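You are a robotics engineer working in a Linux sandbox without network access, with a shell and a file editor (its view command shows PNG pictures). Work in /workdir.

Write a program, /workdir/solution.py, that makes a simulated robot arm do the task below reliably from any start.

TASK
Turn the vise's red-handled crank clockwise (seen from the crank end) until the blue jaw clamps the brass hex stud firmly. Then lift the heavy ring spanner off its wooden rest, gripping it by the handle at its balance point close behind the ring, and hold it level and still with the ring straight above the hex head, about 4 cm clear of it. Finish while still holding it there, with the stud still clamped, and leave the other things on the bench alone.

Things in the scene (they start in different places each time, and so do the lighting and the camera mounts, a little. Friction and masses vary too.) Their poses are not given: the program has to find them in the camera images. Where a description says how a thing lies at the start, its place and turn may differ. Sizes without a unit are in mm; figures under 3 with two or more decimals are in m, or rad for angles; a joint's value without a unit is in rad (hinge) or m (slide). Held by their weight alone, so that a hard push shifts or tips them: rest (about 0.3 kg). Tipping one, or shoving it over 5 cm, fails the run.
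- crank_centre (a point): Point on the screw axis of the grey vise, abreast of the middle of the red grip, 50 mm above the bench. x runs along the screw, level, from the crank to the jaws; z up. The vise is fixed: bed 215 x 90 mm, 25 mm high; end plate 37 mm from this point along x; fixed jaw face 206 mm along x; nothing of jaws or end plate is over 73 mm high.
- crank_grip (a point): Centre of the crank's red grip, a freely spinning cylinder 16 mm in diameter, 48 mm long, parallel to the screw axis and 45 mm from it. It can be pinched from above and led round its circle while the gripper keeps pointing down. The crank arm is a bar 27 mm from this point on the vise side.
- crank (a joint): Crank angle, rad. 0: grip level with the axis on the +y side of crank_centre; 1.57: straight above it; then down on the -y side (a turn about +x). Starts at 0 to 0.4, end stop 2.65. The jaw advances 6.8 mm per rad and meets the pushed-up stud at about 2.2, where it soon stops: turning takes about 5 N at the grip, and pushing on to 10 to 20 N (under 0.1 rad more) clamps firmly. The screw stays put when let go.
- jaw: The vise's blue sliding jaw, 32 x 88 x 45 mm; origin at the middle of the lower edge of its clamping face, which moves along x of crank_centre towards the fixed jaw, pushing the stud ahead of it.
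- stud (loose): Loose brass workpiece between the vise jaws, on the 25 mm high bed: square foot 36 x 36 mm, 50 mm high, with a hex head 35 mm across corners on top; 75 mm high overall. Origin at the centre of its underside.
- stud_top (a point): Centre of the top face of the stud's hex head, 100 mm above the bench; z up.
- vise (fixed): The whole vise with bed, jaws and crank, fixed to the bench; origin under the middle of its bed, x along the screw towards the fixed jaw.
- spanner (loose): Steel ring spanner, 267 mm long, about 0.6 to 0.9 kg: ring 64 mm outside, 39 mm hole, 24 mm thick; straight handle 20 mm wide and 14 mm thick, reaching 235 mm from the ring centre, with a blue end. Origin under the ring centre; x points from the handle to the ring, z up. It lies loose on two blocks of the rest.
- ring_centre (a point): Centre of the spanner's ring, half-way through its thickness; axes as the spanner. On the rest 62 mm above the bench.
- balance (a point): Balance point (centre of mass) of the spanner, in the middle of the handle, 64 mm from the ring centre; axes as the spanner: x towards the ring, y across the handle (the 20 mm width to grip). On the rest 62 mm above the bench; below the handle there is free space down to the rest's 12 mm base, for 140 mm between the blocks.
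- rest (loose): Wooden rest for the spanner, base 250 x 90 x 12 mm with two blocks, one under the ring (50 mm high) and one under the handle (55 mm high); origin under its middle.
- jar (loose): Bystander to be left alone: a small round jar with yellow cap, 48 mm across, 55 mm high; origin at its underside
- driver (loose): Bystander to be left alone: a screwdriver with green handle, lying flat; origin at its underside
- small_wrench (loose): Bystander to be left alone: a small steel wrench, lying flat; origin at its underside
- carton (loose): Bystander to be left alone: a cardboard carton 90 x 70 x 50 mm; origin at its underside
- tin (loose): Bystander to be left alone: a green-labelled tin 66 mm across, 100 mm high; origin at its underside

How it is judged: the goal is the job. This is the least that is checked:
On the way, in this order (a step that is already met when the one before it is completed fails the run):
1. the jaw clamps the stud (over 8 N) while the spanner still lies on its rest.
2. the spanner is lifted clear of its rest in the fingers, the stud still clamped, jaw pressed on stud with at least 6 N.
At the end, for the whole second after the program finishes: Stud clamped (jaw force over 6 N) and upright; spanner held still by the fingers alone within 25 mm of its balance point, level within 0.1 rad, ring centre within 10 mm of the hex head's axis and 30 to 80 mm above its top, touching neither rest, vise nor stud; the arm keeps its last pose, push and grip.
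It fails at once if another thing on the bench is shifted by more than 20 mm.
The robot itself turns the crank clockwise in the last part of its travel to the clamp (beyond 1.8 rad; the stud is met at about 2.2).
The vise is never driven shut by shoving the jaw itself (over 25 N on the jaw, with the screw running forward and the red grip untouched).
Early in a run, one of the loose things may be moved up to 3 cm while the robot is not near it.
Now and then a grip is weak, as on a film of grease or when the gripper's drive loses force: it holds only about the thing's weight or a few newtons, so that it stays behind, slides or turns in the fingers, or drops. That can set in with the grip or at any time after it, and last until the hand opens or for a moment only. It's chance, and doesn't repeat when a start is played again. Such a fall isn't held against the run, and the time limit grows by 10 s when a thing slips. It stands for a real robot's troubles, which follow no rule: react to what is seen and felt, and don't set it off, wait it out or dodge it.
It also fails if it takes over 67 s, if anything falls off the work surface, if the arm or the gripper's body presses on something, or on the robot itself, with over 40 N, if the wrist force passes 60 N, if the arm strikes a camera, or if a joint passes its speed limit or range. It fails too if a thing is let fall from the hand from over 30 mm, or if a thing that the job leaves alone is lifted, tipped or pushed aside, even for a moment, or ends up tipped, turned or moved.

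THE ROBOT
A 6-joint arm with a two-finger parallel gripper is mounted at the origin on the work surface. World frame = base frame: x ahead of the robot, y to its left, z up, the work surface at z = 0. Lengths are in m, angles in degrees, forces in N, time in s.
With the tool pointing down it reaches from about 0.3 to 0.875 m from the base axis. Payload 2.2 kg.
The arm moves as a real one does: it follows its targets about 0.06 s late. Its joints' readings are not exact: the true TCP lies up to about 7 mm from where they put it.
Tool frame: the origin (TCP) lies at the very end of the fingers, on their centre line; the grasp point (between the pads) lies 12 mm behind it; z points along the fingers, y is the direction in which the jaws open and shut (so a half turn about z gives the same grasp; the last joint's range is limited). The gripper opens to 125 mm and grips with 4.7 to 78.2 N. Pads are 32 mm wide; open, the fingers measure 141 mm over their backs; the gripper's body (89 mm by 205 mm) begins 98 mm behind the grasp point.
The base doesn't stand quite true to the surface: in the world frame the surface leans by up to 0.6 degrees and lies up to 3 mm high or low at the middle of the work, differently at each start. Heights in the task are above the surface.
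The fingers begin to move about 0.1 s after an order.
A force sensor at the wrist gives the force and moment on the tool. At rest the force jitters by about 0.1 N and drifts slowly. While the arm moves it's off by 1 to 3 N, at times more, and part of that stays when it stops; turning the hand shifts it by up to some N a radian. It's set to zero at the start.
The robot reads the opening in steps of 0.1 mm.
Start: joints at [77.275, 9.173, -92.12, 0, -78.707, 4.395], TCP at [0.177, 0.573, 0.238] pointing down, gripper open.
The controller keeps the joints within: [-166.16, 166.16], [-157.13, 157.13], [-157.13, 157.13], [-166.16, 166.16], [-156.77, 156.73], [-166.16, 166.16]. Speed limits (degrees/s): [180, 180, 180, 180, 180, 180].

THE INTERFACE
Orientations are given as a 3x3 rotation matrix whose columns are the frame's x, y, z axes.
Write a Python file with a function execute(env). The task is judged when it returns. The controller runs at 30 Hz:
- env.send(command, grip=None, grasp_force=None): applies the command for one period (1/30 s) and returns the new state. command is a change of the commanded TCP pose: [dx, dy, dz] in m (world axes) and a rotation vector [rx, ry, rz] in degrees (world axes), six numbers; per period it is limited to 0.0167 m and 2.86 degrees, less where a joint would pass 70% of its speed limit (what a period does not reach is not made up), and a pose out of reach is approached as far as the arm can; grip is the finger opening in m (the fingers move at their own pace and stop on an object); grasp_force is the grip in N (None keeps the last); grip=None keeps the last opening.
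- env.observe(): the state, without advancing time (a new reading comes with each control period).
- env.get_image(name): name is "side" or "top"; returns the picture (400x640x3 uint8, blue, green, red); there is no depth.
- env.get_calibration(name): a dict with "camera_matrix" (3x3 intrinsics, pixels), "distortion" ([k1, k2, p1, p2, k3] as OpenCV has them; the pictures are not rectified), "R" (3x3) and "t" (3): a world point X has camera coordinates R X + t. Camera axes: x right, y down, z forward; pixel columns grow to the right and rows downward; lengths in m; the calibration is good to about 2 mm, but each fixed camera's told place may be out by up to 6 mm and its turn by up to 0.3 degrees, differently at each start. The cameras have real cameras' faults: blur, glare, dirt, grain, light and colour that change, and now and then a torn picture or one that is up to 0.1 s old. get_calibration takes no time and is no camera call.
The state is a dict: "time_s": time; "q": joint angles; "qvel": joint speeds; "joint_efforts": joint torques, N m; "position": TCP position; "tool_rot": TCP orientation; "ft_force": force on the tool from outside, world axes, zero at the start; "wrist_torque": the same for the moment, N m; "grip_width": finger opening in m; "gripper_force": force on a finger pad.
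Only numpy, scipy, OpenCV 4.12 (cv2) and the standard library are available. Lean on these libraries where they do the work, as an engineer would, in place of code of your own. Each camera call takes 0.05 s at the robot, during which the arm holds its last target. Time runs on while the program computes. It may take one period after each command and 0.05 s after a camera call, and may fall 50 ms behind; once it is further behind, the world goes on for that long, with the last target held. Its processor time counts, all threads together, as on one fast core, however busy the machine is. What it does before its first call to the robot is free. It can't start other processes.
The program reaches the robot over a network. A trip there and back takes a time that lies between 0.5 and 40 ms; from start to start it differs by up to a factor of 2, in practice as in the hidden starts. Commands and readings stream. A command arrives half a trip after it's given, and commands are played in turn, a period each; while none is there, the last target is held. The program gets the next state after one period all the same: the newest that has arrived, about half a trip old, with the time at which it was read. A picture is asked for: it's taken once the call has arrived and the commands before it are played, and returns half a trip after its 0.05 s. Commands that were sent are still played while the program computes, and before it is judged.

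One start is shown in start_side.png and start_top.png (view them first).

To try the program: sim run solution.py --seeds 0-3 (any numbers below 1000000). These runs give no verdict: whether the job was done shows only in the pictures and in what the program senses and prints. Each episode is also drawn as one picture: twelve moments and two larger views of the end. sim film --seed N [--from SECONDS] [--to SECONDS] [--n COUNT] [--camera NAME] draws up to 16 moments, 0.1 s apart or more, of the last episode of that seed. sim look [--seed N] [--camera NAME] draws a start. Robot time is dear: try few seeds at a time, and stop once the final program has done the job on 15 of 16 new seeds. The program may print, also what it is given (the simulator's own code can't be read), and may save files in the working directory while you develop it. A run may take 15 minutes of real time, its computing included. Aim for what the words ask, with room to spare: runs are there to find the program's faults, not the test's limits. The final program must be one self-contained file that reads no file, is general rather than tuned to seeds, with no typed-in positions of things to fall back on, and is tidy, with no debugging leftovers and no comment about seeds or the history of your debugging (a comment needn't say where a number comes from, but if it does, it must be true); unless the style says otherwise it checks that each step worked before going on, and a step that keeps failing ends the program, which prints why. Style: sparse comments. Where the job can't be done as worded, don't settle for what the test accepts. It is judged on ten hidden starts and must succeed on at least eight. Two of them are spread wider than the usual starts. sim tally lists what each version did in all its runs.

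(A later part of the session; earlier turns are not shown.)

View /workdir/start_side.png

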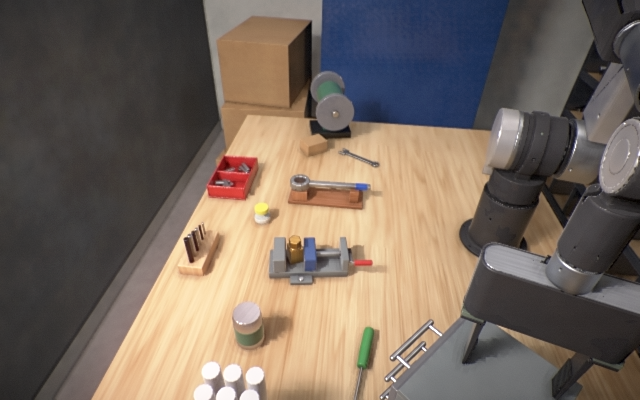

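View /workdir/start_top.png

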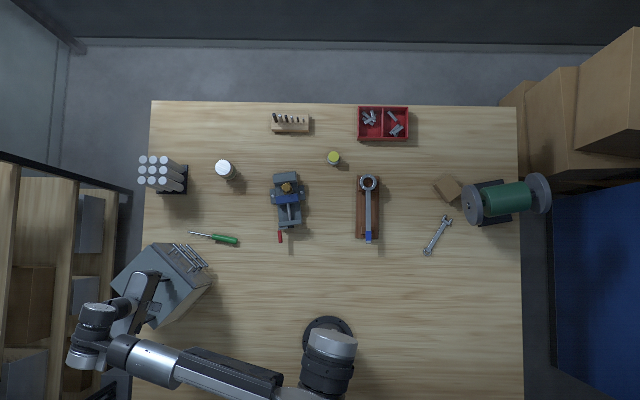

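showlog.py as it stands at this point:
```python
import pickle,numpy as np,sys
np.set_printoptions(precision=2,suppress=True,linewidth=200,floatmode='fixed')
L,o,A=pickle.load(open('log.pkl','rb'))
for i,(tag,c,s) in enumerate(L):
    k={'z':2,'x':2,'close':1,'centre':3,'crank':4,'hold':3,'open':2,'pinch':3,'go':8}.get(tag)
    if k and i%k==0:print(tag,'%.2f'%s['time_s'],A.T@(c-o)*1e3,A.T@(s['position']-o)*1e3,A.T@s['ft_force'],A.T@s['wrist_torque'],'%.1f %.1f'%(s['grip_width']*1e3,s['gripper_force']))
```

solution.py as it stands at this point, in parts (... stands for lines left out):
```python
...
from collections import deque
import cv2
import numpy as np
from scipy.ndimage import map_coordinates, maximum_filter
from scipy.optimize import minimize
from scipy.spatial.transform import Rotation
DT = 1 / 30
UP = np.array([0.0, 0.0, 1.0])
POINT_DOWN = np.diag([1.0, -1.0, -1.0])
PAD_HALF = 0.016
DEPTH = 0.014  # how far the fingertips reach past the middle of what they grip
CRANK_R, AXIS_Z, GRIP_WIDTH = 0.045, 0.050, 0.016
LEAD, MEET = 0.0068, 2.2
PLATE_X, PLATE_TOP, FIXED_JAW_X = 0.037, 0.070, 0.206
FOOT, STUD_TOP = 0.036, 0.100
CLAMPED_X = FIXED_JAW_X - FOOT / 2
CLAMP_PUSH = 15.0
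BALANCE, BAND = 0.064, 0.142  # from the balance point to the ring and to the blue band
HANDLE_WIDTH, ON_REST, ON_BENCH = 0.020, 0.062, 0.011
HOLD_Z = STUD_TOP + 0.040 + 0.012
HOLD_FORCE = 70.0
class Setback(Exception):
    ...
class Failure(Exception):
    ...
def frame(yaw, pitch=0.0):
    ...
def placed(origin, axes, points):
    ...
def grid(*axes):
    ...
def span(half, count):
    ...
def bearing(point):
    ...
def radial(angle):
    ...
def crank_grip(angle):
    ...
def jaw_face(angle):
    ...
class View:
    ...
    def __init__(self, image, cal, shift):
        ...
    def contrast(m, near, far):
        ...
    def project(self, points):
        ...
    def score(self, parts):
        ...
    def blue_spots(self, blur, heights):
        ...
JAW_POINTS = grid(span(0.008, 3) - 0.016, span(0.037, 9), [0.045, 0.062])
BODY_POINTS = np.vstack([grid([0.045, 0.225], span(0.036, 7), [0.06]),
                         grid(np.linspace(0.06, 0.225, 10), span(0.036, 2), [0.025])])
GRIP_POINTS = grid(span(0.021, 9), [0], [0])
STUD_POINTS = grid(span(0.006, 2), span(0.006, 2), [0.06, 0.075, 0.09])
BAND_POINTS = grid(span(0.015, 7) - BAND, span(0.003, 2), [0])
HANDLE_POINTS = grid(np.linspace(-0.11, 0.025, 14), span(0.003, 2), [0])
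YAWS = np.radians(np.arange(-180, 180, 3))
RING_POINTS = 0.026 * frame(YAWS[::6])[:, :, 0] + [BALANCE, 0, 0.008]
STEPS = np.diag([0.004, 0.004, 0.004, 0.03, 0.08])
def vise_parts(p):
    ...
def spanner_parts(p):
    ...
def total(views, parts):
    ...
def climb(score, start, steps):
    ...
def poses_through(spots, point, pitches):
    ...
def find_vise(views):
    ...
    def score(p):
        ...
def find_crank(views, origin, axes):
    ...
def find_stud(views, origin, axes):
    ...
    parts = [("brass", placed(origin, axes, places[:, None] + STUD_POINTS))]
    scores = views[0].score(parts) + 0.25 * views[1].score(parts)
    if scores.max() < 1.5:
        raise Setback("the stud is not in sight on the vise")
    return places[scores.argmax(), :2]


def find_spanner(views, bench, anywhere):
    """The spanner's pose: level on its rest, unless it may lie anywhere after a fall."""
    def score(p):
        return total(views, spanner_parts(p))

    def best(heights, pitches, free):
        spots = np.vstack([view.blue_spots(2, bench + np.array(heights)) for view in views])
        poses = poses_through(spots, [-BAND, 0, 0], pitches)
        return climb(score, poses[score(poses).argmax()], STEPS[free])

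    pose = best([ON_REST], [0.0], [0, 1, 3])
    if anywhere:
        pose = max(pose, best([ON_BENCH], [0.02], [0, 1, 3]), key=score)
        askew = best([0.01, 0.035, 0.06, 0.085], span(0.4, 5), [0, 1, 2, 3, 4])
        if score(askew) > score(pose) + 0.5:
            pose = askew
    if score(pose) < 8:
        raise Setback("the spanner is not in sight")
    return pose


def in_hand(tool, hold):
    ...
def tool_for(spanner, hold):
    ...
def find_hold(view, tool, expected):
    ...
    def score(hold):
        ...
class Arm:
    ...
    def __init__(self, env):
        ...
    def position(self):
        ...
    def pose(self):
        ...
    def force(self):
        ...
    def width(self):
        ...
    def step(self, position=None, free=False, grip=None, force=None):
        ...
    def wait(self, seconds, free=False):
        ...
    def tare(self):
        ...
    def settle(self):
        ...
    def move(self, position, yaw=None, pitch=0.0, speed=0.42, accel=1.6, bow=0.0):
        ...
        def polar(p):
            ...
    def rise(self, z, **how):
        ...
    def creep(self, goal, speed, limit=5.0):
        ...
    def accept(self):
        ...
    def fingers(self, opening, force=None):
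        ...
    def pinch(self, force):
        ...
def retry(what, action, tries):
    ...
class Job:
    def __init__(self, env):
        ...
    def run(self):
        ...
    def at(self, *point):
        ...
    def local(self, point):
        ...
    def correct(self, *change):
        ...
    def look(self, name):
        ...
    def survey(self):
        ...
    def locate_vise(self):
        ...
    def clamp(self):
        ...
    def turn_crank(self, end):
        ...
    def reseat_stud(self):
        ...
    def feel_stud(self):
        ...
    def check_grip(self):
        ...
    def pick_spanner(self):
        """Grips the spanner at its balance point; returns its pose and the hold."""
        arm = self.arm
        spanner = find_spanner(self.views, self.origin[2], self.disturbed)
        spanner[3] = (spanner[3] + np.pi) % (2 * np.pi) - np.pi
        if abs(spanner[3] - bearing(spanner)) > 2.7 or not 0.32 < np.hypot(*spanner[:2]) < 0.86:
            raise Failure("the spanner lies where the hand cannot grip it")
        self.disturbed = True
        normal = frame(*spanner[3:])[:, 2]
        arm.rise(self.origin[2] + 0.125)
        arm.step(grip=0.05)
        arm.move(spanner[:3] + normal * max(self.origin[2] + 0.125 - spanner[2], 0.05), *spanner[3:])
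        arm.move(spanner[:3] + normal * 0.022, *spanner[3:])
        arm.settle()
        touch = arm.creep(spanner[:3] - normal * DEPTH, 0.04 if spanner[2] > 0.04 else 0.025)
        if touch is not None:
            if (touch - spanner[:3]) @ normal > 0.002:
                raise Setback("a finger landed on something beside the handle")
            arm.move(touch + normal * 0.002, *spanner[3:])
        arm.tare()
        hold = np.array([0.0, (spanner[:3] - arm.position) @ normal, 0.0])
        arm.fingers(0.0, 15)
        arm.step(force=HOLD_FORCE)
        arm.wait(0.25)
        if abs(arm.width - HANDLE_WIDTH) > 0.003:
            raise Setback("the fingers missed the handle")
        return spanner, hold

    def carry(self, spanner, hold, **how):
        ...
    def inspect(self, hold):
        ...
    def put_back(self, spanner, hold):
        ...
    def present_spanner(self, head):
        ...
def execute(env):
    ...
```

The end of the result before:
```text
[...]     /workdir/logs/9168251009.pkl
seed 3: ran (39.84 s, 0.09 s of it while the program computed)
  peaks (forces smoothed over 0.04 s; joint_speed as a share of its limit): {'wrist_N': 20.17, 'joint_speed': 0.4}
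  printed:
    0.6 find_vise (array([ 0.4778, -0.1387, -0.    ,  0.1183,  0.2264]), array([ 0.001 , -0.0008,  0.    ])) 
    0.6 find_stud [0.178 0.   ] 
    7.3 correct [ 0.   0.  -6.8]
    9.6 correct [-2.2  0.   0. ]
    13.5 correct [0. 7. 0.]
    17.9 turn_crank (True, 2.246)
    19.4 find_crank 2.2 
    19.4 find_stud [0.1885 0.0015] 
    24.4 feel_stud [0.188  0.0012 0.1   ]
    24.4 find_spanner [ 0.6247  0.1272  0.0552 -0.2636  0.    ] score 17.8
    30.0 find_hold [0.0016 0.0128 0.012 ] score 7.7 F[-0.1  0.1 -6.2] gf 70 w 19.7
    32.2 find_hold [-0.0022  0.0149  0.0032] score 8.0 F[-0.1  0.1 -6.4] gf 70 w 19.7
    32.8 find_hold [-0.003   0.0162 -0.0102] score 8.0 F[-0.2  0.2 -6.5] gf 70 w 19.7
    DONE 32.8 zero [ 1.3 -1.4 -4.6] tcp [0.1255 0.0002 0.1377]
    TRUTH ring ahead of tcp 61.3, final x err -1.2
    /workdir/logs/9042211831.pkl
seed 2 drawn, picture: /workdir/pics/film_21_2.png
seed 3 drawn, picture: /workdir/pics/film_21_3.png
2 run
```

View /workdir/pics/film_21_3.png

```bash
cd /workdir; cat > showim.py <<'E'
import pickle,sys
from solution import *
T=[]
for f in sys.argv[1:]:
  L,IM,o,A=pickle.load(open('logs/%s.pkl'%f,'rb'))
  for e in IM:
    pose=e[3] if e[0]=='find_spanner' else in_hand(e[3],e[5] if e[5] is not None else e[4])
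    for im,cal,sh in e[2]:
      v=View(im,cal,sh);u=cv2.resize(cv2.undistort(im,v.K,cal['distortion']),None,fx=2.5,fy=2.5,interpolation=cv2.INTER_CUBIC)
      P=np.vstack([v.project(p[1]) for p in spanner_parts(pose)])*2.5+.75
      for p in P:cv2.circle(u,tuple(p.round().astype(int)),1,(0,255,0),-1)
      t=cv2.getRectSubPix(u,(370,300),tuple((P.max(0)+P.min(0))/2));cv2.putText(t,'%s %.1f'%(f[-4:],e[1]),(2,14),0,.5,(0,0,255),2);T.append(t)
while len(T)%5:T.append(T[0]*0)
cv2.imwrite('z.png',np.vstack([np.hstack(T[i:i+5]) for i in range(0,len(T),5)]))
E
python3 showim.py 9168251009 9042211831
cat > showlog.py <<'E'
import pickle,numpy as np,sys
np.set_printoptions(precision=1,suppress=True,linewidth=200,floatmode='fixed')
L,IM,o,A=pickle.load(open('logs/%s.pkl'%sys.argv[1],'rb'));t0,t1,k=float(sys.argv[2]),float(sys.argv[3]),int(sys.argv[4])
for i,(tag,c,tr,z,s) in enumerate(L):
    if t0<=s['time_s']<=t1 and i%k==0:print(tag[:8],'%.2f'%s['time_s'],A.T@(c[:3]-o)*1e3,A.T@(s['position']-o)*1e3,A.T@tr*1e3,'F',A.T@(s['ft_force']-z),'M',A.T@s['wrist_torque']*10,'%.1f %.1f'%(s['grip_width']*1e3,s['gripper_force']))
E
python3 showlog.py 9042211831 0 33 7
```

View /workdir/z.png

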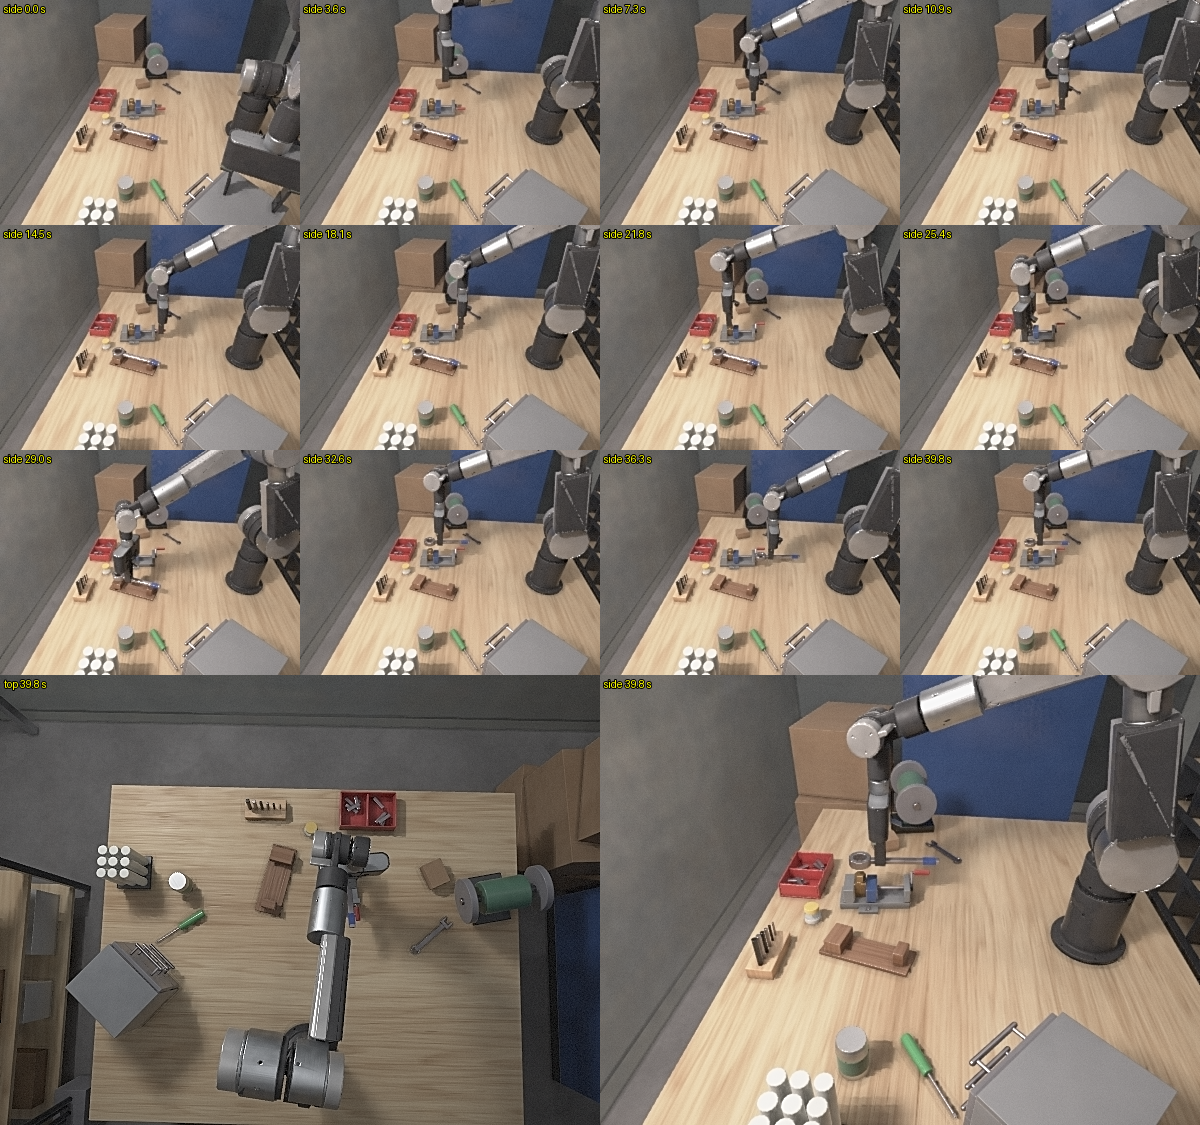

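```text
 0.03 [-214.8  732.6  239.7] [-214.8  732.6  238.8] [0.0 0.0 0.0] F [-0.2 -0.1  1.0] M [-0.5  0.2 -0.0] 125.0 2.6
 0.27 [-214.8  732.6  279.5] [-214.4  731.5  266.1] [-0.0 -0.0  0.0] F [ 0.4 -0.5 -4.9] M [-2.1  0.4 -0.6] 125.0 0.0
 0.50 [-214.8  732.6  298.8] [-212.5  735.5  304.3] [-0.5 -0.6 -1.3] F [ 1.1 -1.1 -1.8] M [-2.2  0.1 -0.7] 125.0 0.0
locate_v 1.14 [-214.0  732.2  298.8] [-214.5  733.5  301.0] [-1.5 -1.7 -4.0] F [ 0.1 -0.1 -1.0] M [-3.0  0.5 -0.7] 125.0 0.0
locate_v 1.38 [-198.7  724.2  298.2] [-204.9  729.0  300.7] [-1.4 -2.5 -5.2] F [-0.9  0.1 -0.5] M [-2.7  1.1 -0.7] 72.6 0.0
locate_v 1.61 [-165.5  704.7  297.0] [-174.5  711.4  298.9] [-1.4 -2.5 -5.2] F [-0.9  0.1  0.0] M [-2.5  1.1 -0.6] 9.0 0.0
locate_v 1.84 [-118.3  671.5  295.1] [-129.9  681.6  297.1] [-1.4 -2.5 -5.2] F [-0.4 -1.0 -0.8] M [-2.4  1.0 -0.6] 0.4 0.0
locate_v 2.08 [-63.0 622.7 292.7] [-75.8 636.6 294.9] [-1.4 -2.5 -5.2] F [-1.0  1.0 -0.7] M [-2.4  0.7 -0.6] 0.4 0.0
locate_v 2.31 [ -6.9 557.4 289.9] [-18.9 575.1 292.3] [-1.4 -2.5 -5.2] F [ 1.1  0.3 -1.2] M [-2.4  0.5 -0.6] 0.4 0.0
locate_v 2.54 [ 42.7 477.4 286.8] [ 33.1 498.0 289.3] [-1.4 -2.5 -5.2] F [-0.4  0.1 -0.5] M [-2.4  0.4 -0.4] 0.4 0.0
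locate_v 2.77 [ 79.7 387.1 283.6] [ 73.6 409.2 286.2] [-1.4 -2.5 -5.2] F [ 0.9 -0.3 -0.8] M [-2.6  0.0 -0.7] 0.4 0.0
locate_v 3.01 [100.6 293.0 280.3] [ 98.5 314.9 283.0] [-1.4 -2.5 -5.2] F [-0.1 -0.1 -1.1] M [-2.9  0.1 -0.6] 0.4 0.0
locate_v 3.24 [105.4 202.4 277.3] [106.7 222.6 280.0] [-1.4 -2.5 -5.2] F [ 0.8 -1.1 -1.2] M [-3.0  0.3 -0.8] 0.4 0.0
locate_v 3.48 [ 97.3 121.9 274.5] [101.0 138.8 277.2] [-1.4 -2.5 -5.2] F [ 0.2  0.0 -0.5] M [-3.2  0.3 -0.5] 0.4 0.0
locate_v 3.71 [ 81.6  56.2 272.2] [ 86.3  69.0 274.8] [-1.4 -2.5 -5.2] F [ 0.6 -0.2 -0.9] M [-3.3  0.5 -0.7] 0.4 0.0
locate_v 3.94 [ 64.5   7.9 270.4] [ 68.6  16.2 272.9] [-1.4 -2.5 -5.2] F [-0.0  0.0 -0.6] M [-3.5  0.9 -0.7] 0.4 0.0
locate_v 4.17 [ 51.1 -22.1 269.3] [ 53.9 -17.8 271.4] [-1.4 -2.5 -5.2] F [ 0.3 -0.4 -1.2] M [-3.3  0.7 -0.6] 0.4 0.0
locate_v 4.41 [ 45.3 -33.8 268.8] [ 46.4 -32.4 269.9] [-1.4 -2.0 -6.0] F [-0.1 -0.5 -1.0] M [-3.2  0.9 -0.7] 0.4 0.0
locate_v 4.64 [ 45.2 -34.0 241.2] [ 48.3 -34.1 258.4] [-1.6 -2.1 -6.3] F [0.0 0.1 2.5] M [-3.2  0.3 -0.7] 0.4 0.0
locate_v 4.88 [ 45.2 -34.0 164.1] [ 46.4 -33.2 186.0] [-1.6 -2.1 -6.3] F [ 0.5  1.0 -1.3] M [-2.6  0.6 -0.6] 0.4 0.0
locate_v 5.11 [ 45.2 -34.0 102.0] [ 43.9 -32.2 110.8] [-1.6 -2.1 -6.3] F [ 0.2 -1.1 -3.2] M [-2.7  0.7 -0.7] 0.4 0.0
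locate_v 5.34 [ 45.2 -34.0  94.8] [ 45.5 -32.8  94.5] [-0.5 -3.2 -4.9] F [-0.5  0.2 -0.5] M [-2.4  1.1 -0.5] 0.4 0.0
locate_v 5.58 [ 45.2 -34.0  94.8] [ 47.2 -34.7  96.9] [-2.3 -3.2 -6.2] F [ 0.4 -0.4 -0.8] M [-3.0  0.2 -0.7] 0.4 0.0
locate_v 5.81 [ 45.2 -34.0  94.8] [ 44.4 -33.9  94.6] [-2.6 -3.0 -7.1] F [-0.2 -0.1 -1.2] M [-2.8  1.0 -0.6] 0.4 0.0
locate_v 6.04 [ 45.2 -34.0  91.1] [ 45.6 -34.3  92.6] [-2.4 -3.0 -7.2] F [ 0.1 -0.4 -0.6] M [-2.7  0.3 -0.6] 0.4 0.0
locate_v 6.28 [ 45.2 -34.0  86.4] [ 44.7 -34.0  87.1] [-2.2 -2.9 -6.8] F [-0.1 -0.0 -1.0] M [-2.7  0.6 -0.6] 0.4 0.0
locate_v 6.51 [ 45.2 -34.0  81.8] [ 45.1 -34.2  82.9] [-2.0 -2.8 -6.4] F [-0.1 -0.2 -0.8] M [-2.8  0.7 -0.7] 0.4 0.0
locate_v 6.74 [ 45.2 -34.0  77.1] [ 45.1 -34.2  78.4] [-1.9 -2.7 -6.3] F [ 0.1 -0.1 -0.9] M [-2.6  0.6 -0.7] 0.4 0.0
locate_v 6.97 [ 45.2 -34.0  72.4] [ 45.3 -33.9  73.7] [-1.8 -2.6 -6.2] F [ 0.0  0.0 -1.1] M [-2.9  0.6 -0.7] 0.4 0.0
locate_v 7.21 [ 45.2 -34.0  69.1] [ 46.2 -34.1  70.0] [-1.9 -2.8 -6.2] F [ 1.6 -0.6  0.2] M [-3.1 -0.5 -0.5] 0.4 0.2
locate_v 7.44 [ 46.3 -34.1  77.5] [ 44.9 -33.7  70.4] [-2.9 -2.6 -7.0] F [ 0.9 -0.6 -2.0] M [-3.2 -0.3 -0.6] 0.4 0.0
locate_v 7.67 [ 28.8 -34.5  79.3] [ 42.2 -34.3  81.7] [-0.9 -3.4 -5.2] F [ 3.0 -0.5 -0.4] M [-2.6 -2.6 -0.6] 0.4 0.0
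locate_v 7.91 [ -0.8 -34.0  78.0] [  1.6 -33.2  80.0] [-0.8 -3.5 -5.5] F [-2.6 -0.0 -0.9] M [-2.5  2.9 -0.5] 0.4 0.0
locate_v 8.14 [ -0.8 -34.0  63.0] [  2.3 -35.1  66.7] [-1.3 -3.5 -6.5] F [ 0.4 -0.5 -1.8] M [-3.0  0.0 -0.7] 0.4 0.0
locate_v 8.38 [ -0.8 -34.0  63.0] [ -0.8 -34.2  62.4] [-1.0 -3.5 -5.3] F [-0.4 -0.3 -1.0] M [-2.7  1.0 -0.6] 0.4 0.0
locate_v 8.61 [  3.8 -34.0  63.0] [  3.1 -35.6  64.7] [-1.5 -3.0 -5.6] F [ 0.3 -0.6 -0.9] M [-3.3  0.3 -0.7] 0.4 0.0
locate_v 8.84 [  9.7 -34.0  63.0] [  7.7 -33.6  62.9] [-1.9 -2.3 -6.5] F [-0.5  0.1 -1.3] M [-2.7  0.7 -0.6] 0.4 0.0
locate_v 9.07 [ 15.5 -34.0  63.0] [ 14.4 -33.8  63.1] [-2.1 -2.6 -6.4] F [ 0.1  0.0 -1.1] M [-2.6  0.5 -0.6] 0.4 0.0
locate_v 9.31 [ 21.3 -34.0  63.0] [ 19.6 -33.8  63.0] [-2.3 -2.9 -6.4] F [-0.5 -0.4 -0.9] M [-2.5  0.8 -0.7] 0.4 0.0
locate_v 9.54 [ 23.8 -34.0  63.0] [ 21.0 -33.8  62.9] [-2.1 -3.0 -6.4] F [-7.0 -1.3  4.9] M [-5.0 16.4 -0.7] 0.4 3.2
locate_v 9.78 [  7.3 -34.0  69.0] [ 17.6 -33.4  66.6] [ 0.8 -3.2 -6.3] F [ 1.2  0.5 -1.1] M [-2.1 -0.8 -0.6] 0.4 0.0
turn_cra 10.01 [  5.0 -34.0  82.2] [  4.5 -33.4  75.2] [-1.5 -3.4 -6.9] F [-0.8 -0.3 -2.7] M [-2.7  1.2 -0.8] 0.4 0.0
turn_cra 10.24 [  4.9 -22.0  85.0] [  5.8 -32.5  85.3] [-1.9 -3.3 -7.0] F [-0.1 -4.0 -1.5] M [-5.9  1.0 -0.8] 9.8 0.0
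turn_cra 10.47 [ 1.6 25.4 85.0] [ 2.2 14.2 84.8] [-1.9 -3.3 -7.0] F [-0.2  0.6 -1.5] M [-1.9  0.4 -0.7] 52.7 0.0
turn_cra 10.71 [ 0.0 36.8 79.6] [ 1.1 37.0 84.6] [-1.8 -4.3 -7.1] F [-0.1 -0.4 -0.1] M [-2.9  1.0 -0.7] 54.0 0.0
turn_cra 10.94 [-0.0 36.8 74.1] [-2.8 36.4 71.5] [-2.0 -3.6 -6.7] F [-1.1  0.2 -1.8] M [-2.2  1.6 -0.5] 54.0 0.0
turn_cra 11.18 [-0.0 36.8 74.1] [ 0.2 35.9 74.1] [-1.0 -2.7 -5.4] F [ 0.1 -0.1 -1.2] M [-2.7  0.4 -0.7] 54.0 0.0
turn_cra 11.41 [-0.0 36.8 70.4] [ 1.0 36.9 74.7] [-1.5 -2.3 -5.9] F [-0.8  0.1 -0.6] M [-2.5  1.4 -0.7] 54.0 0.0
turn_cra 11.64 [-0.0 36.8 59.9] [-1.1 37.5 61.8] [-2.8 -2.4 -7.3] F [-0.3 -0.4 -1.4] M [-2.8  1.2 -0.7] 54.0 0.0
turn_cra 11.88 [-0.0 36.8 49.4] [ 0.4 37.2 52.1] [-2.2 -3.0 -6.4] F [ 0.4 -0.1 -0.8] M [-2.7  0.4 -0.6] 54.0 0.0
turn_cra 12.11 [-0.0 36.8 46.1] [-0.9 37.4 45.6] [-2.0 -3.5 -6.0] F [-0.2 -0.1 -1.0] M [-2.6  1.0 -0.7] 54.0 0.0
turn_cra 12.34 [-0.0 36.8 46.1] [-0.1 36.6 46.2] [-1.4 -3.6 -5.7] F [ 0.0 -0.1 -0.1] M [-2.7  0.5 -0.5] 54.0 0.0
turn_cra 12.57 [-0.0 36.8 46.1] [ 0.5 42.0 46.0] [-1.4 -3.6 -5.7] F [ 2.5 21.0  0.4] M [47.5 -5.2  1.3] 19.9 9.7
turn_cra 12.81 [ 0.0 39.8 46.1] [ 0.6 43.9 45.8] [-1.4 -3.6 -5.7] F [ 1.6 16.2 -0.6] M [37.1 -3.2  2.3] 16.2 11.9
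turn_cra 13.04 [-0.0 43.4 46.1] [ 0.7 44.1 46.0] [-1.4 -3.6 -5.7] F [ 2.1  4.9 -5.4] M [ 9.4 -4.5  1.3] 16.1 11.9
turn_cra 13.28 [ 0.0 44.8 46.1] [ 0.7 43.9 46.5] [-1.4 -3.6 -5.7] F [ 2.0  2.9 -5.9] M [ 5.2 -4.7  1.3] 16.0 11.9
turn_cra 13.51 [ 0.0 45.4 46.1] [ 0.8 43.9 46.9] [-1.4 -3.6 -5.7] F [ 2.3  0.2 -6.8] M [-2.3 -4.6  1.0] 16.0 11.9
turn_cra 13.74 [ 1.0 43.6 47.3] [ 0.9 43.9 46.9] [-2.2 -2.1 -6.5] F [ 2.4 -1.1 -7.2] M [-5.4 -4.8  2.1] 15.5 49.6
turn_cra 13.97 [ 1.5 41.4 52.5] [ 0.9 42.9 49.9] [-2.2 -2.1 -6.5] F [ 2.9 -3.7 -9.0] M [-12.5  -6.5   1.7] 15.5 49.6
turn_cra 14.21 [ 1.9 37.7 58.2] [ 0.9 40.3 55.7] [-2.2 -2.1 -6.5] F [ 2.7 -1.3 -8.6] M [-6.0 -6.1  1.9] 15.5 49.6
turn_cra 14.44 [ 2.3 33.3 63.4] [ 1.0 36.6 61.4] [-2.2 -2.1 -6.5] F [ 1.7  1.0 -8.2] M [-0.7 -3.4  2.2] 15.5 49.6
turn_cra 14.68 [ 2.5 28.4 68.3] [ 1.0 31.8 66.7] [-2.2 -2.1 -6.5] F [ 0.1  3.4 -6.3] M [5.7 0.1 2.6] 15.5 49.6
turn_cra 14.91 [ 2.4 22.8 72.5] [ 1.2 26.3 71.2] [-2.2 -2.1 -6.5] F [-1.1  4.5 -5.5] M [8.8 3.2 2.9] 15.5 49.6
turn_cra 15.14 [ 2.1 16.6 75.8] [ 1.3 19.9 74.8] [-2.2 -2.1 -6.5] F [-1.4  5.5 -4.6] M [9.9 4.7 2.8] 15.5 49.6
turn_cra 15.38 [ 1.9  9.9 77.8] [ 1.4 12.7 77.5] [-2.2 -2.1 -6.5] F [-0.8  4.8 -8.1] M [8.5 4.1 3.0] 15.5 49.6
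turn_cra 15.61 [ 1.7  2.8 78.5] [ 1.5  5.7 78.8] [-2.2 -2.1 -6.5] F [-1.8  6.2 -4.6] M [12.0  5.6  2.9] 15.5 49.6
turn_cra 15.84 [ 1.4 -4.4 78.4] [ 1.6 -1.6 78.9] [-2.2 -2.1 -6.5] F [-1.4  6.5 -3.4] M [13.1  4.4  3.0] 15.5 49.6
turn_cra 16.07 [  1.4 -11.7  76.9] [ 1.7 -8.6 78.0] [-2.2 -2.1 -6.5] F [-0.1  7.4 -4.3] M [15.0  0.1  3.0] 15.5 49.6
turn_cra 16.31 [  1.4 -18.6  74.1] [  1.8 -15.7  75.7] [-2.2 -2.1 -6.5] F [ 0.1  7.4 -1.8] M [15.6  0.6  3.0] 15.5 49.6
turn_cra 16.54 [  1.4 -21.2  72.3] [  1.9 -19.8  73.8] [-2.2 -2.1 -6.5] F [-0.5  6.7 -0.5] M [14.0  1.7  3.0] 15.5 49.6
turn_cra 16.77 [  1.3 -23.8  70.4] [  1.9 -22.5  72.3] [-2.2 -2.1 -6.5] F [-0.6  6.4  0.3] M [13.0  2.2  3.0] 15.5 49.6
turn_cra 17.01 [  1.2 -26.2  68.4] [  2.0 -25.4  70.2] [-2.2 -2.1 -6.5] F [-0.9  5.4  2.5] M [10.2  2.9  2.9] 15.5 49.6
turn_cra 17.24 [  1.0 -28.0  67.3] [  1.9 -26.3  69.5] [-2.2 -2.1 -6.5] F [-1.8 12.6 13.2] M [28.5  4.4  3.6] 15.5 49.6
turn_cra 17.48 [  1.0 -25.7  69.2] [  2.0 -26.3  69.5] [-2.2 -2.1 -6.5] F [-2.0 12.4 13.0] M [27.8  4.9  3.6] 15.5 49.6
turn_cra 17.71 [  1.0 -25.7  69.2] [  2.3 -26.9  69.9] [-2.2 -2.1 -6.5] F [-0.8  2.4 -0.6] M [-0.3  2.5 -0.5] 18.6 0.1
 17.94 [  1.0 -25.7  69.2] [  2.0 -27.5  69.7] [-2.2 -2.1 -6.5] F [ 0.1  0.4 -0.2] M [-2.2  0.5 -0.7] 49.4 0.0
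survey 18.18 [  1.0 -25.7  70.0] [  1.2 -25.7  69.3] [-2.2 -2.0 -6.5] F [ 0.4 -0.3 -0.1] M [-2.8  0.5 -0.5] 50.0 0.0
survey 18.41 [  1.0 -25.7 107.0] [ -2.2 -23.8  93.0] [-2.2 -2.0 -6.5] F [-0.5  0.5 -0.2] M [-2.8  0.7 -0.8] 50.0 0.0
survey 18.64 [ -1.5 -24.1 126.4] [  2.6 -25.3 127.4] [-2.5 -2.2 -7.2] F [ 1.6 -0.5  1.7] M [-3.3 -1.0 -0.6] 50.0 0.0
survey 18.88 [-45.0   2.8 150.2] [-31.4  -5.6 139.5] [-2.5 -2.2 -7.2] F [ 1.3 -0.2 -1.1] M [-3.6 -0.7 -0.6] 50.0 0.0
survey 19.11 [-112.0   41.3  186.3] [-97.0  33.7 177.3] [-2.5 -2.2 -7.2] F [-0.5  0.4 -0.1] M [-2.2  1.1 -0.7] 50.0 0.0
survey 19.34 [-149.9   61.4  206.4] [-145.8   60.9  205.5] [-2.5 -2.2 -7.2] F [-1.9  0.6  0.8] M [-1.8  2.5 -0.7] 50.0 0.0
feel_stu 19.90 [-142.5   59.5  204.5] [-149.3   61.9  205.1] [-1.9 -3.0 -6.6] F [-1.9  0.8  0.3] M [-2.3  2.3 -0.4] 59.4 0.0
feel_stu 20.13 [-92.7  46.1 190.7] [-109.3   50.5  195.1] [-1.9 -3.0 -6.6] F [-1.3  0.1 -0.0] M [-2.5  1.7 -0.7] 69.9 0.0
feel_stu 20.37 [-10.1  27.6 168.1] [-33.7  31.4 172.6] [-1.9 -3.0 -6.6] F [-1.2  0.1 -0.4] M [-2.7  1.1 -0.7] 70.0 0.0
feel_stu 20.60 [ 81.6  12.4 143.3] [ 57.8  14.3 145.3] [-1.9 -3.0 -6.6] F [ 0.3 -0.0  0.2] M [-3.1  0.3 -0.7] 70.0 0.0
feel_stu 20.83 [154.9   4.1 123.8] [138.0   4.2 121.4] [-1.9 -3.0 -6.6] F [ 1.5 -0.6  0.1] M [-2.9 -0.3 -0.6] 70.0 0.0
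feel_stu 21.07 [187.5   1.5 115.1] [183.3   0.3 108.1] [-1.9 -3.0 -6.6] F [ 1.4 -0.2 -1.0] M [-2.9 -1.0 -0.5] 70.0 0.0
feel_stu 21.30 [188.0   1.5 115.0] [188.2   1.6 117.6] [-0.7 -2.3 -1.8] F [0.1 0.2 0.6] M [-2.5  0.5 -0.4] 70.0 0.0
feel_stu 21.53 [188.0   1.5 115.0] [188.7   1.8 118.1] [-1.7 -2.5 -5.4] F [-0.2 -0.0 -0.1] M [-2.9  0.9 -0.6] 70.0 0.0
feel_stu 21.77 [188.0   1.5 115.0] [188.3   2.0 115.5] [-2.2 -2.9 -7.1] F [0.3 0.1 0.1] M [-2.6  0.4 -0.8] 70.0 0.0
feel_stu 22.00 [188.0   1.5 111.2] [188.6   1.9 113.8] [-2.3 -3.3 -7.1] F [0.3 0.2 0.4] M [-2.7  0.5 -0.8] 70.0 0.0
feel_stu 22.23 [188.0   1.5 100.8] [186.8   1.5 102.2] [-2.4 -3.6 -6.6] F [-0.2  0.0 -0.3] M [-2.6  0.7 -0.6] 70.0 0.0
feel_stu 22.47 [188.0   1.5  90.2] [188.2   1.0  93.4] [-2.0 -3.2 -5.9] F [-0.1  0.1  0.5] M [-2.9  0.4 -0.6] 70.0 0.0
feel_stu 22.70 [188.0   1.5  85.0] [186.7   1.3  84.1] [-1.8 -2.8 -5.9] F [-0.5  0.2 -0.8] M [-2.5  1.0 -0.7] 70.0 0.0
feel_stu 22.93 [188.0   1.5  85.0] [187.2   1.3  84.6] [-1.2 -2.5 -5.6] F [-0.1  0.0 -0.4] M [-2.8  0.9 -0.7] 70.0 0.0
feel_stu 23.17 [188.0   1.5  85.0] [189.0   1.5  85.9] [-1.1 -2.5 -5.5] F [ 0.0  0.0 -0.1] M [-2.7  0.6 -0.5] 52.9 0.0
feel_stu 23.40 [188.0   1.4  85.0] [189.1   1.2  86.0] [-1.1 -2.5 -5.5] F [ 0.4 -1.6 -0.3] M [-6.7  0.0 -0.5] 34.3 8.0
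feel_stu 23.63 [188.0   0.7  85.0] [189.1   1.2  86.0] [-1.1 -2.5 -5.5] F [ 0.4 -1.9 -0.3] M [-7.5 -0.2 -0.8] 34.3 8.0
feel_stu 23.87 [188.0   0.0  85.0] [189.1   1.2  86.0] [-1.1 -2.5 -5.5] F [ 0.1 -2.1 -0.2] M [-8.5  0.5 -1.3] 34.3 8.0
feel_stu 24.10 [188.0  -0.5  85.0] [189.1   1.2  85.9] [-1.1 -2.5 -5.5] F [ 0.0 -0.4  0.5] M [-4.7  0.5 -1.0] 34.3 8.0
feel_stu 24.33 [189.1   1.2  85.9] [188.8   0.8  85.7] [-2.2 -4.3 -6.5] F [-0.0  0.2 -0.1] M [-2.8  0.6 -0.6] 52.2 0.0
pick_spa 24.57 [189.1   1.2 108.3] [185.4   1.4  94.2] [-2.0 -4.1 -6.4] F [-1.5  0.5 -2.3] M [-2.5  1.7 -0.8] 55.0 0.0
pick_spa 24.80 [189.2   2.0 125.0] [192.7  -0.7 130.0] [-2.8 -3.6 -7.5] F [ 0.7 -0.3  2.7] M [-3.1  0.0 -0.5] 55.0 0.0
pick_spa 25.03 [194.1  47.0 125.0] [188.6  26.3 121.5] [-3.6 -3.2 -8.7] F [ 0.7 -1.5  0.4] M [-4.3  0.6 -0.6] 50.1 0.0
pick_spa 25.27 [194.6 135.8 125.0] [193.3 110.1 122.6] [-3.6 -3.2 -8.7] F [ 1.2 -0.5 -0.2] M [-3.0  0.1 -0.7] 50.0 0.0
pick_spa 25.50 [184.8 214.6 125.0] [185.3 199.1 123.0] [-3.6 -3.2 -8.7] F [-0.2  0.8  0.1] M [-1.2  0.5 -0.6] 50.0 0.0
pick_spa 25.73 [179.5 239.7 124.2] [177.0 241.2 123.2] [-2.9 -3.8 -8.2] F [-1.2  2.5 -0.0] M [-0.3  1.5 -0.6] 50.0 0.0
pick_spa 25.97 [179.5 239.7  91.1] [180.4 238.2 100.3] [-2.6 -4.1 -7.9] F [ 0.7 -0.2 -0.7] M [-2.5  0.2 -0.5] 50.0 0.0
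pick_spa 26.20 [179.5 239.7  84.0] [177.8 237.6  80.8] [-0.2 -2.8 -4.8] F [-0.6  0.1 -0.3] M [-2.9  1.2 -0.8] 50.0 0.0
pick_spa 26.43 [179.5 239.7  84.0] [181.7 240.1  86.4] [-2.0 -1.8 -5.5] F [0.5 0.1 0.2] M [-2.5  0.3 -0.5] 50.0 0.0
pick_spa 26.67 [179.5 239.7  84.0] [178.8 240.2  84.2] [-2.3 -2.4 -6.8] F [-0.2 -0.2 -0.1] M [-3.0  0.6 -0.6] 50.0 0.0
pick_spa 26.90 [179.5 239.7  79.3] [180.5 240.5  82.6] [-2.1 -2.9 -7.1] F [ 0.2 -0.1  0.6] M [-2.8  0.3 -0.6] 50.0 0.0
pick_spa 27.13 [179.5 239.7  70.0] [178.3 240.3  71.2] [-2.3 -3.6 -6.7] F [-0.6  0.1 -0.1] M [-2.6  1.0 -0.7] 50.0 0.0
pick_spa 27.37 [179.5 239.7  60.7] [179.8 239.3  63.3] [-2.0 -3.7 -6.2] F [ 0.1 -0.1  0.5] M [-2.9  0.6 -0.7] 50.0 0.0
pick_spa 27.60 [179.5 239.7  51.3] [179.4 239.2  53.9] [-2.0 -3.3 -6.0] F [ 0.3 -0.2 -0.2] M [-2.8  0.7 -0.7] 50.0 0.0
pick_spa 27.83 [179.5 239.7  48.0] [178.6 239.1  47.4] [-1.8 -3.0 -5.9] F [-0.6 -0.2 -0.5] M [-3.0  1.1 -0.7] 50.0 0.0
pick_spa 28.07 [179.5 239.7  48.0] [179.2 239.2  47.9] [-1.4 -2.6 -5.7] F [-0.1 -0.1  0.0] M [-2.7  0.7 -0.8] 50.0 0.0
pick_spa 28.30 [179.5 239.7  48.0] [179.8 239.5  48.5] [-1.4 -2.6 -5.7] F [-1.0  0.3 -1.1] M [-2.2  1.8 -0.1] 20.1 14.8
pick_spa 28.53 [179.5 239.7  48.0] [180.0 239.8  48.5] [-1.4 -2.6 -5.7] F [ 0.0 -0.9 -1.7] M [-4.9  0.2 -1.3] 19.7 69.9
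carry 28.77 [179.5 239.7  49.5] [180.0 239.9  48.5] [-1.6 -2.7 -5.8] F [-0.0 -0.9 -2.3] M [-4.8  0.3 -0.9] 19.7 69.9
carry 29.00 [179.5 239.7  75.6] [176.8 239.7  64.1] [-1.7 -2.7 -5.9] F [-0.1 -0.4 -8.2] M [-3.0  0.8 -0.7] 19.7 69.9
carry 29.23 [179.5 239.7 115.2] [180.6 240.3 108.1] [-1.7 -2.7 -5.9] F [-0.4  0.1 -5.9] M [-2.6  0.7 -0.7] 19.7 69.9
carry 29.47 [179.5 239.7 137.2] [180.9 240.3 137.0] [-1.9 -2.8 -6.3] F [-0.2  0.4 -5.1] M [-2.6  0.7 -0.9] 19.7 69.9
inspect 29.70 [179.5 239.7 137.5] [178.6 239.9 137.0] [-2.5 -3.3 -7.4] F [-0.5 -0.2 -6.6] M [-3.0  1.4 -0.7] 19.7 69.9
carry 30.09 [177.3 236.0 137.5] [179.0 239.8 136.8] [-2.2 -3.4 -7.1] F [ 0.7  1.4 -5.7] M [-0.7 -0.4 -0.7] 19.7 69.9
carry 30.32 [155.6 202.4 137.5] [162.5 213.8 136.1] [-2.2 -3.4 -7.1] F [ 0.3  1.0 -6.9] M [-1.0 -0.5 -0.6] 19.7 69.9
carry 30.56 [123.7 147.6 137.5] [129.9 161.8 137.1] [-2.2 -3.4 -7.1] F [-0.2 -0.2 -6.6] M [-2.2  1.3 -0.7] 19.7 69.9
carry 30.79 [110.9  87.2 137.5] [109.8 101.5 137.7] [-2.2 -3.4 -7.1] F [-0.9  0.5 -5.1] M [-2.6  2.1 -0.6] 19.7 69.9
carry 31.02 [118.0  32.5 137.5] [114.3  43.0 136.9] [-2.2 -3.4 -7.1] F [ 0.2 -0.3 -5.8] M [-3.9  0.6 -0.5] 19.7 69.9
carry 31.26 [123.7   2.8 137.5] [121.5   4.3 136.1] [-2.2 -3.4 -7.1] F [-0.1 -0.9 -6.6] M [-5.0 -0.0 -0.6] 19.7 69.9
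inspect 31.49 [124.0   1.2 137.5] [123.9   2.3 137.4] [-1.1 -1.7 -6.1] F [ 0.1  0.9 -6.4] M [-2.0  0.3 -0.6] 19.7 69.9
inspect 31.73 [124.0   1.2 137.5] [124.6   2.3 137.9] [-1.5 -2.8 -6.4] F [ 0.1  0.1 -6.4] M [-2.7  0.6 -0.7] 19.7 69.9
inspect 31.96 [124.0   1.2 137.5] [124.4   1.9 137.6] [-2.0 -3.8 -6.6] F [-0.0  0.1 -6.6] M [-2.5  0.8 -0.6] 19.7 69.9
inspect 32.35 [125.1   1.2 137.5] [124.2   0.7 137.1] [-2.0 -3.6 -6.6] F [-0.2  0.2 -6.2] M [-2.3  0.6 -0.8] 19.7 69.9
inspect 32.74 [125.1   1.2 137.5] [125.5   0.2 137.7] [-1.5 -3.2 -6.1] F [-0.3  0.0 -6.6] M [-2.6  0.8 -0.8] 19.7 69.9
truth 32.98 [ 95.4   4.6 137.9] [113.2   2.8 138.1] [-1.6 -2.9 -6.2] F [ 3.1 -0.9 -6.3] M [-2.9 -4.2 -0.7] 19.7 69.9
```

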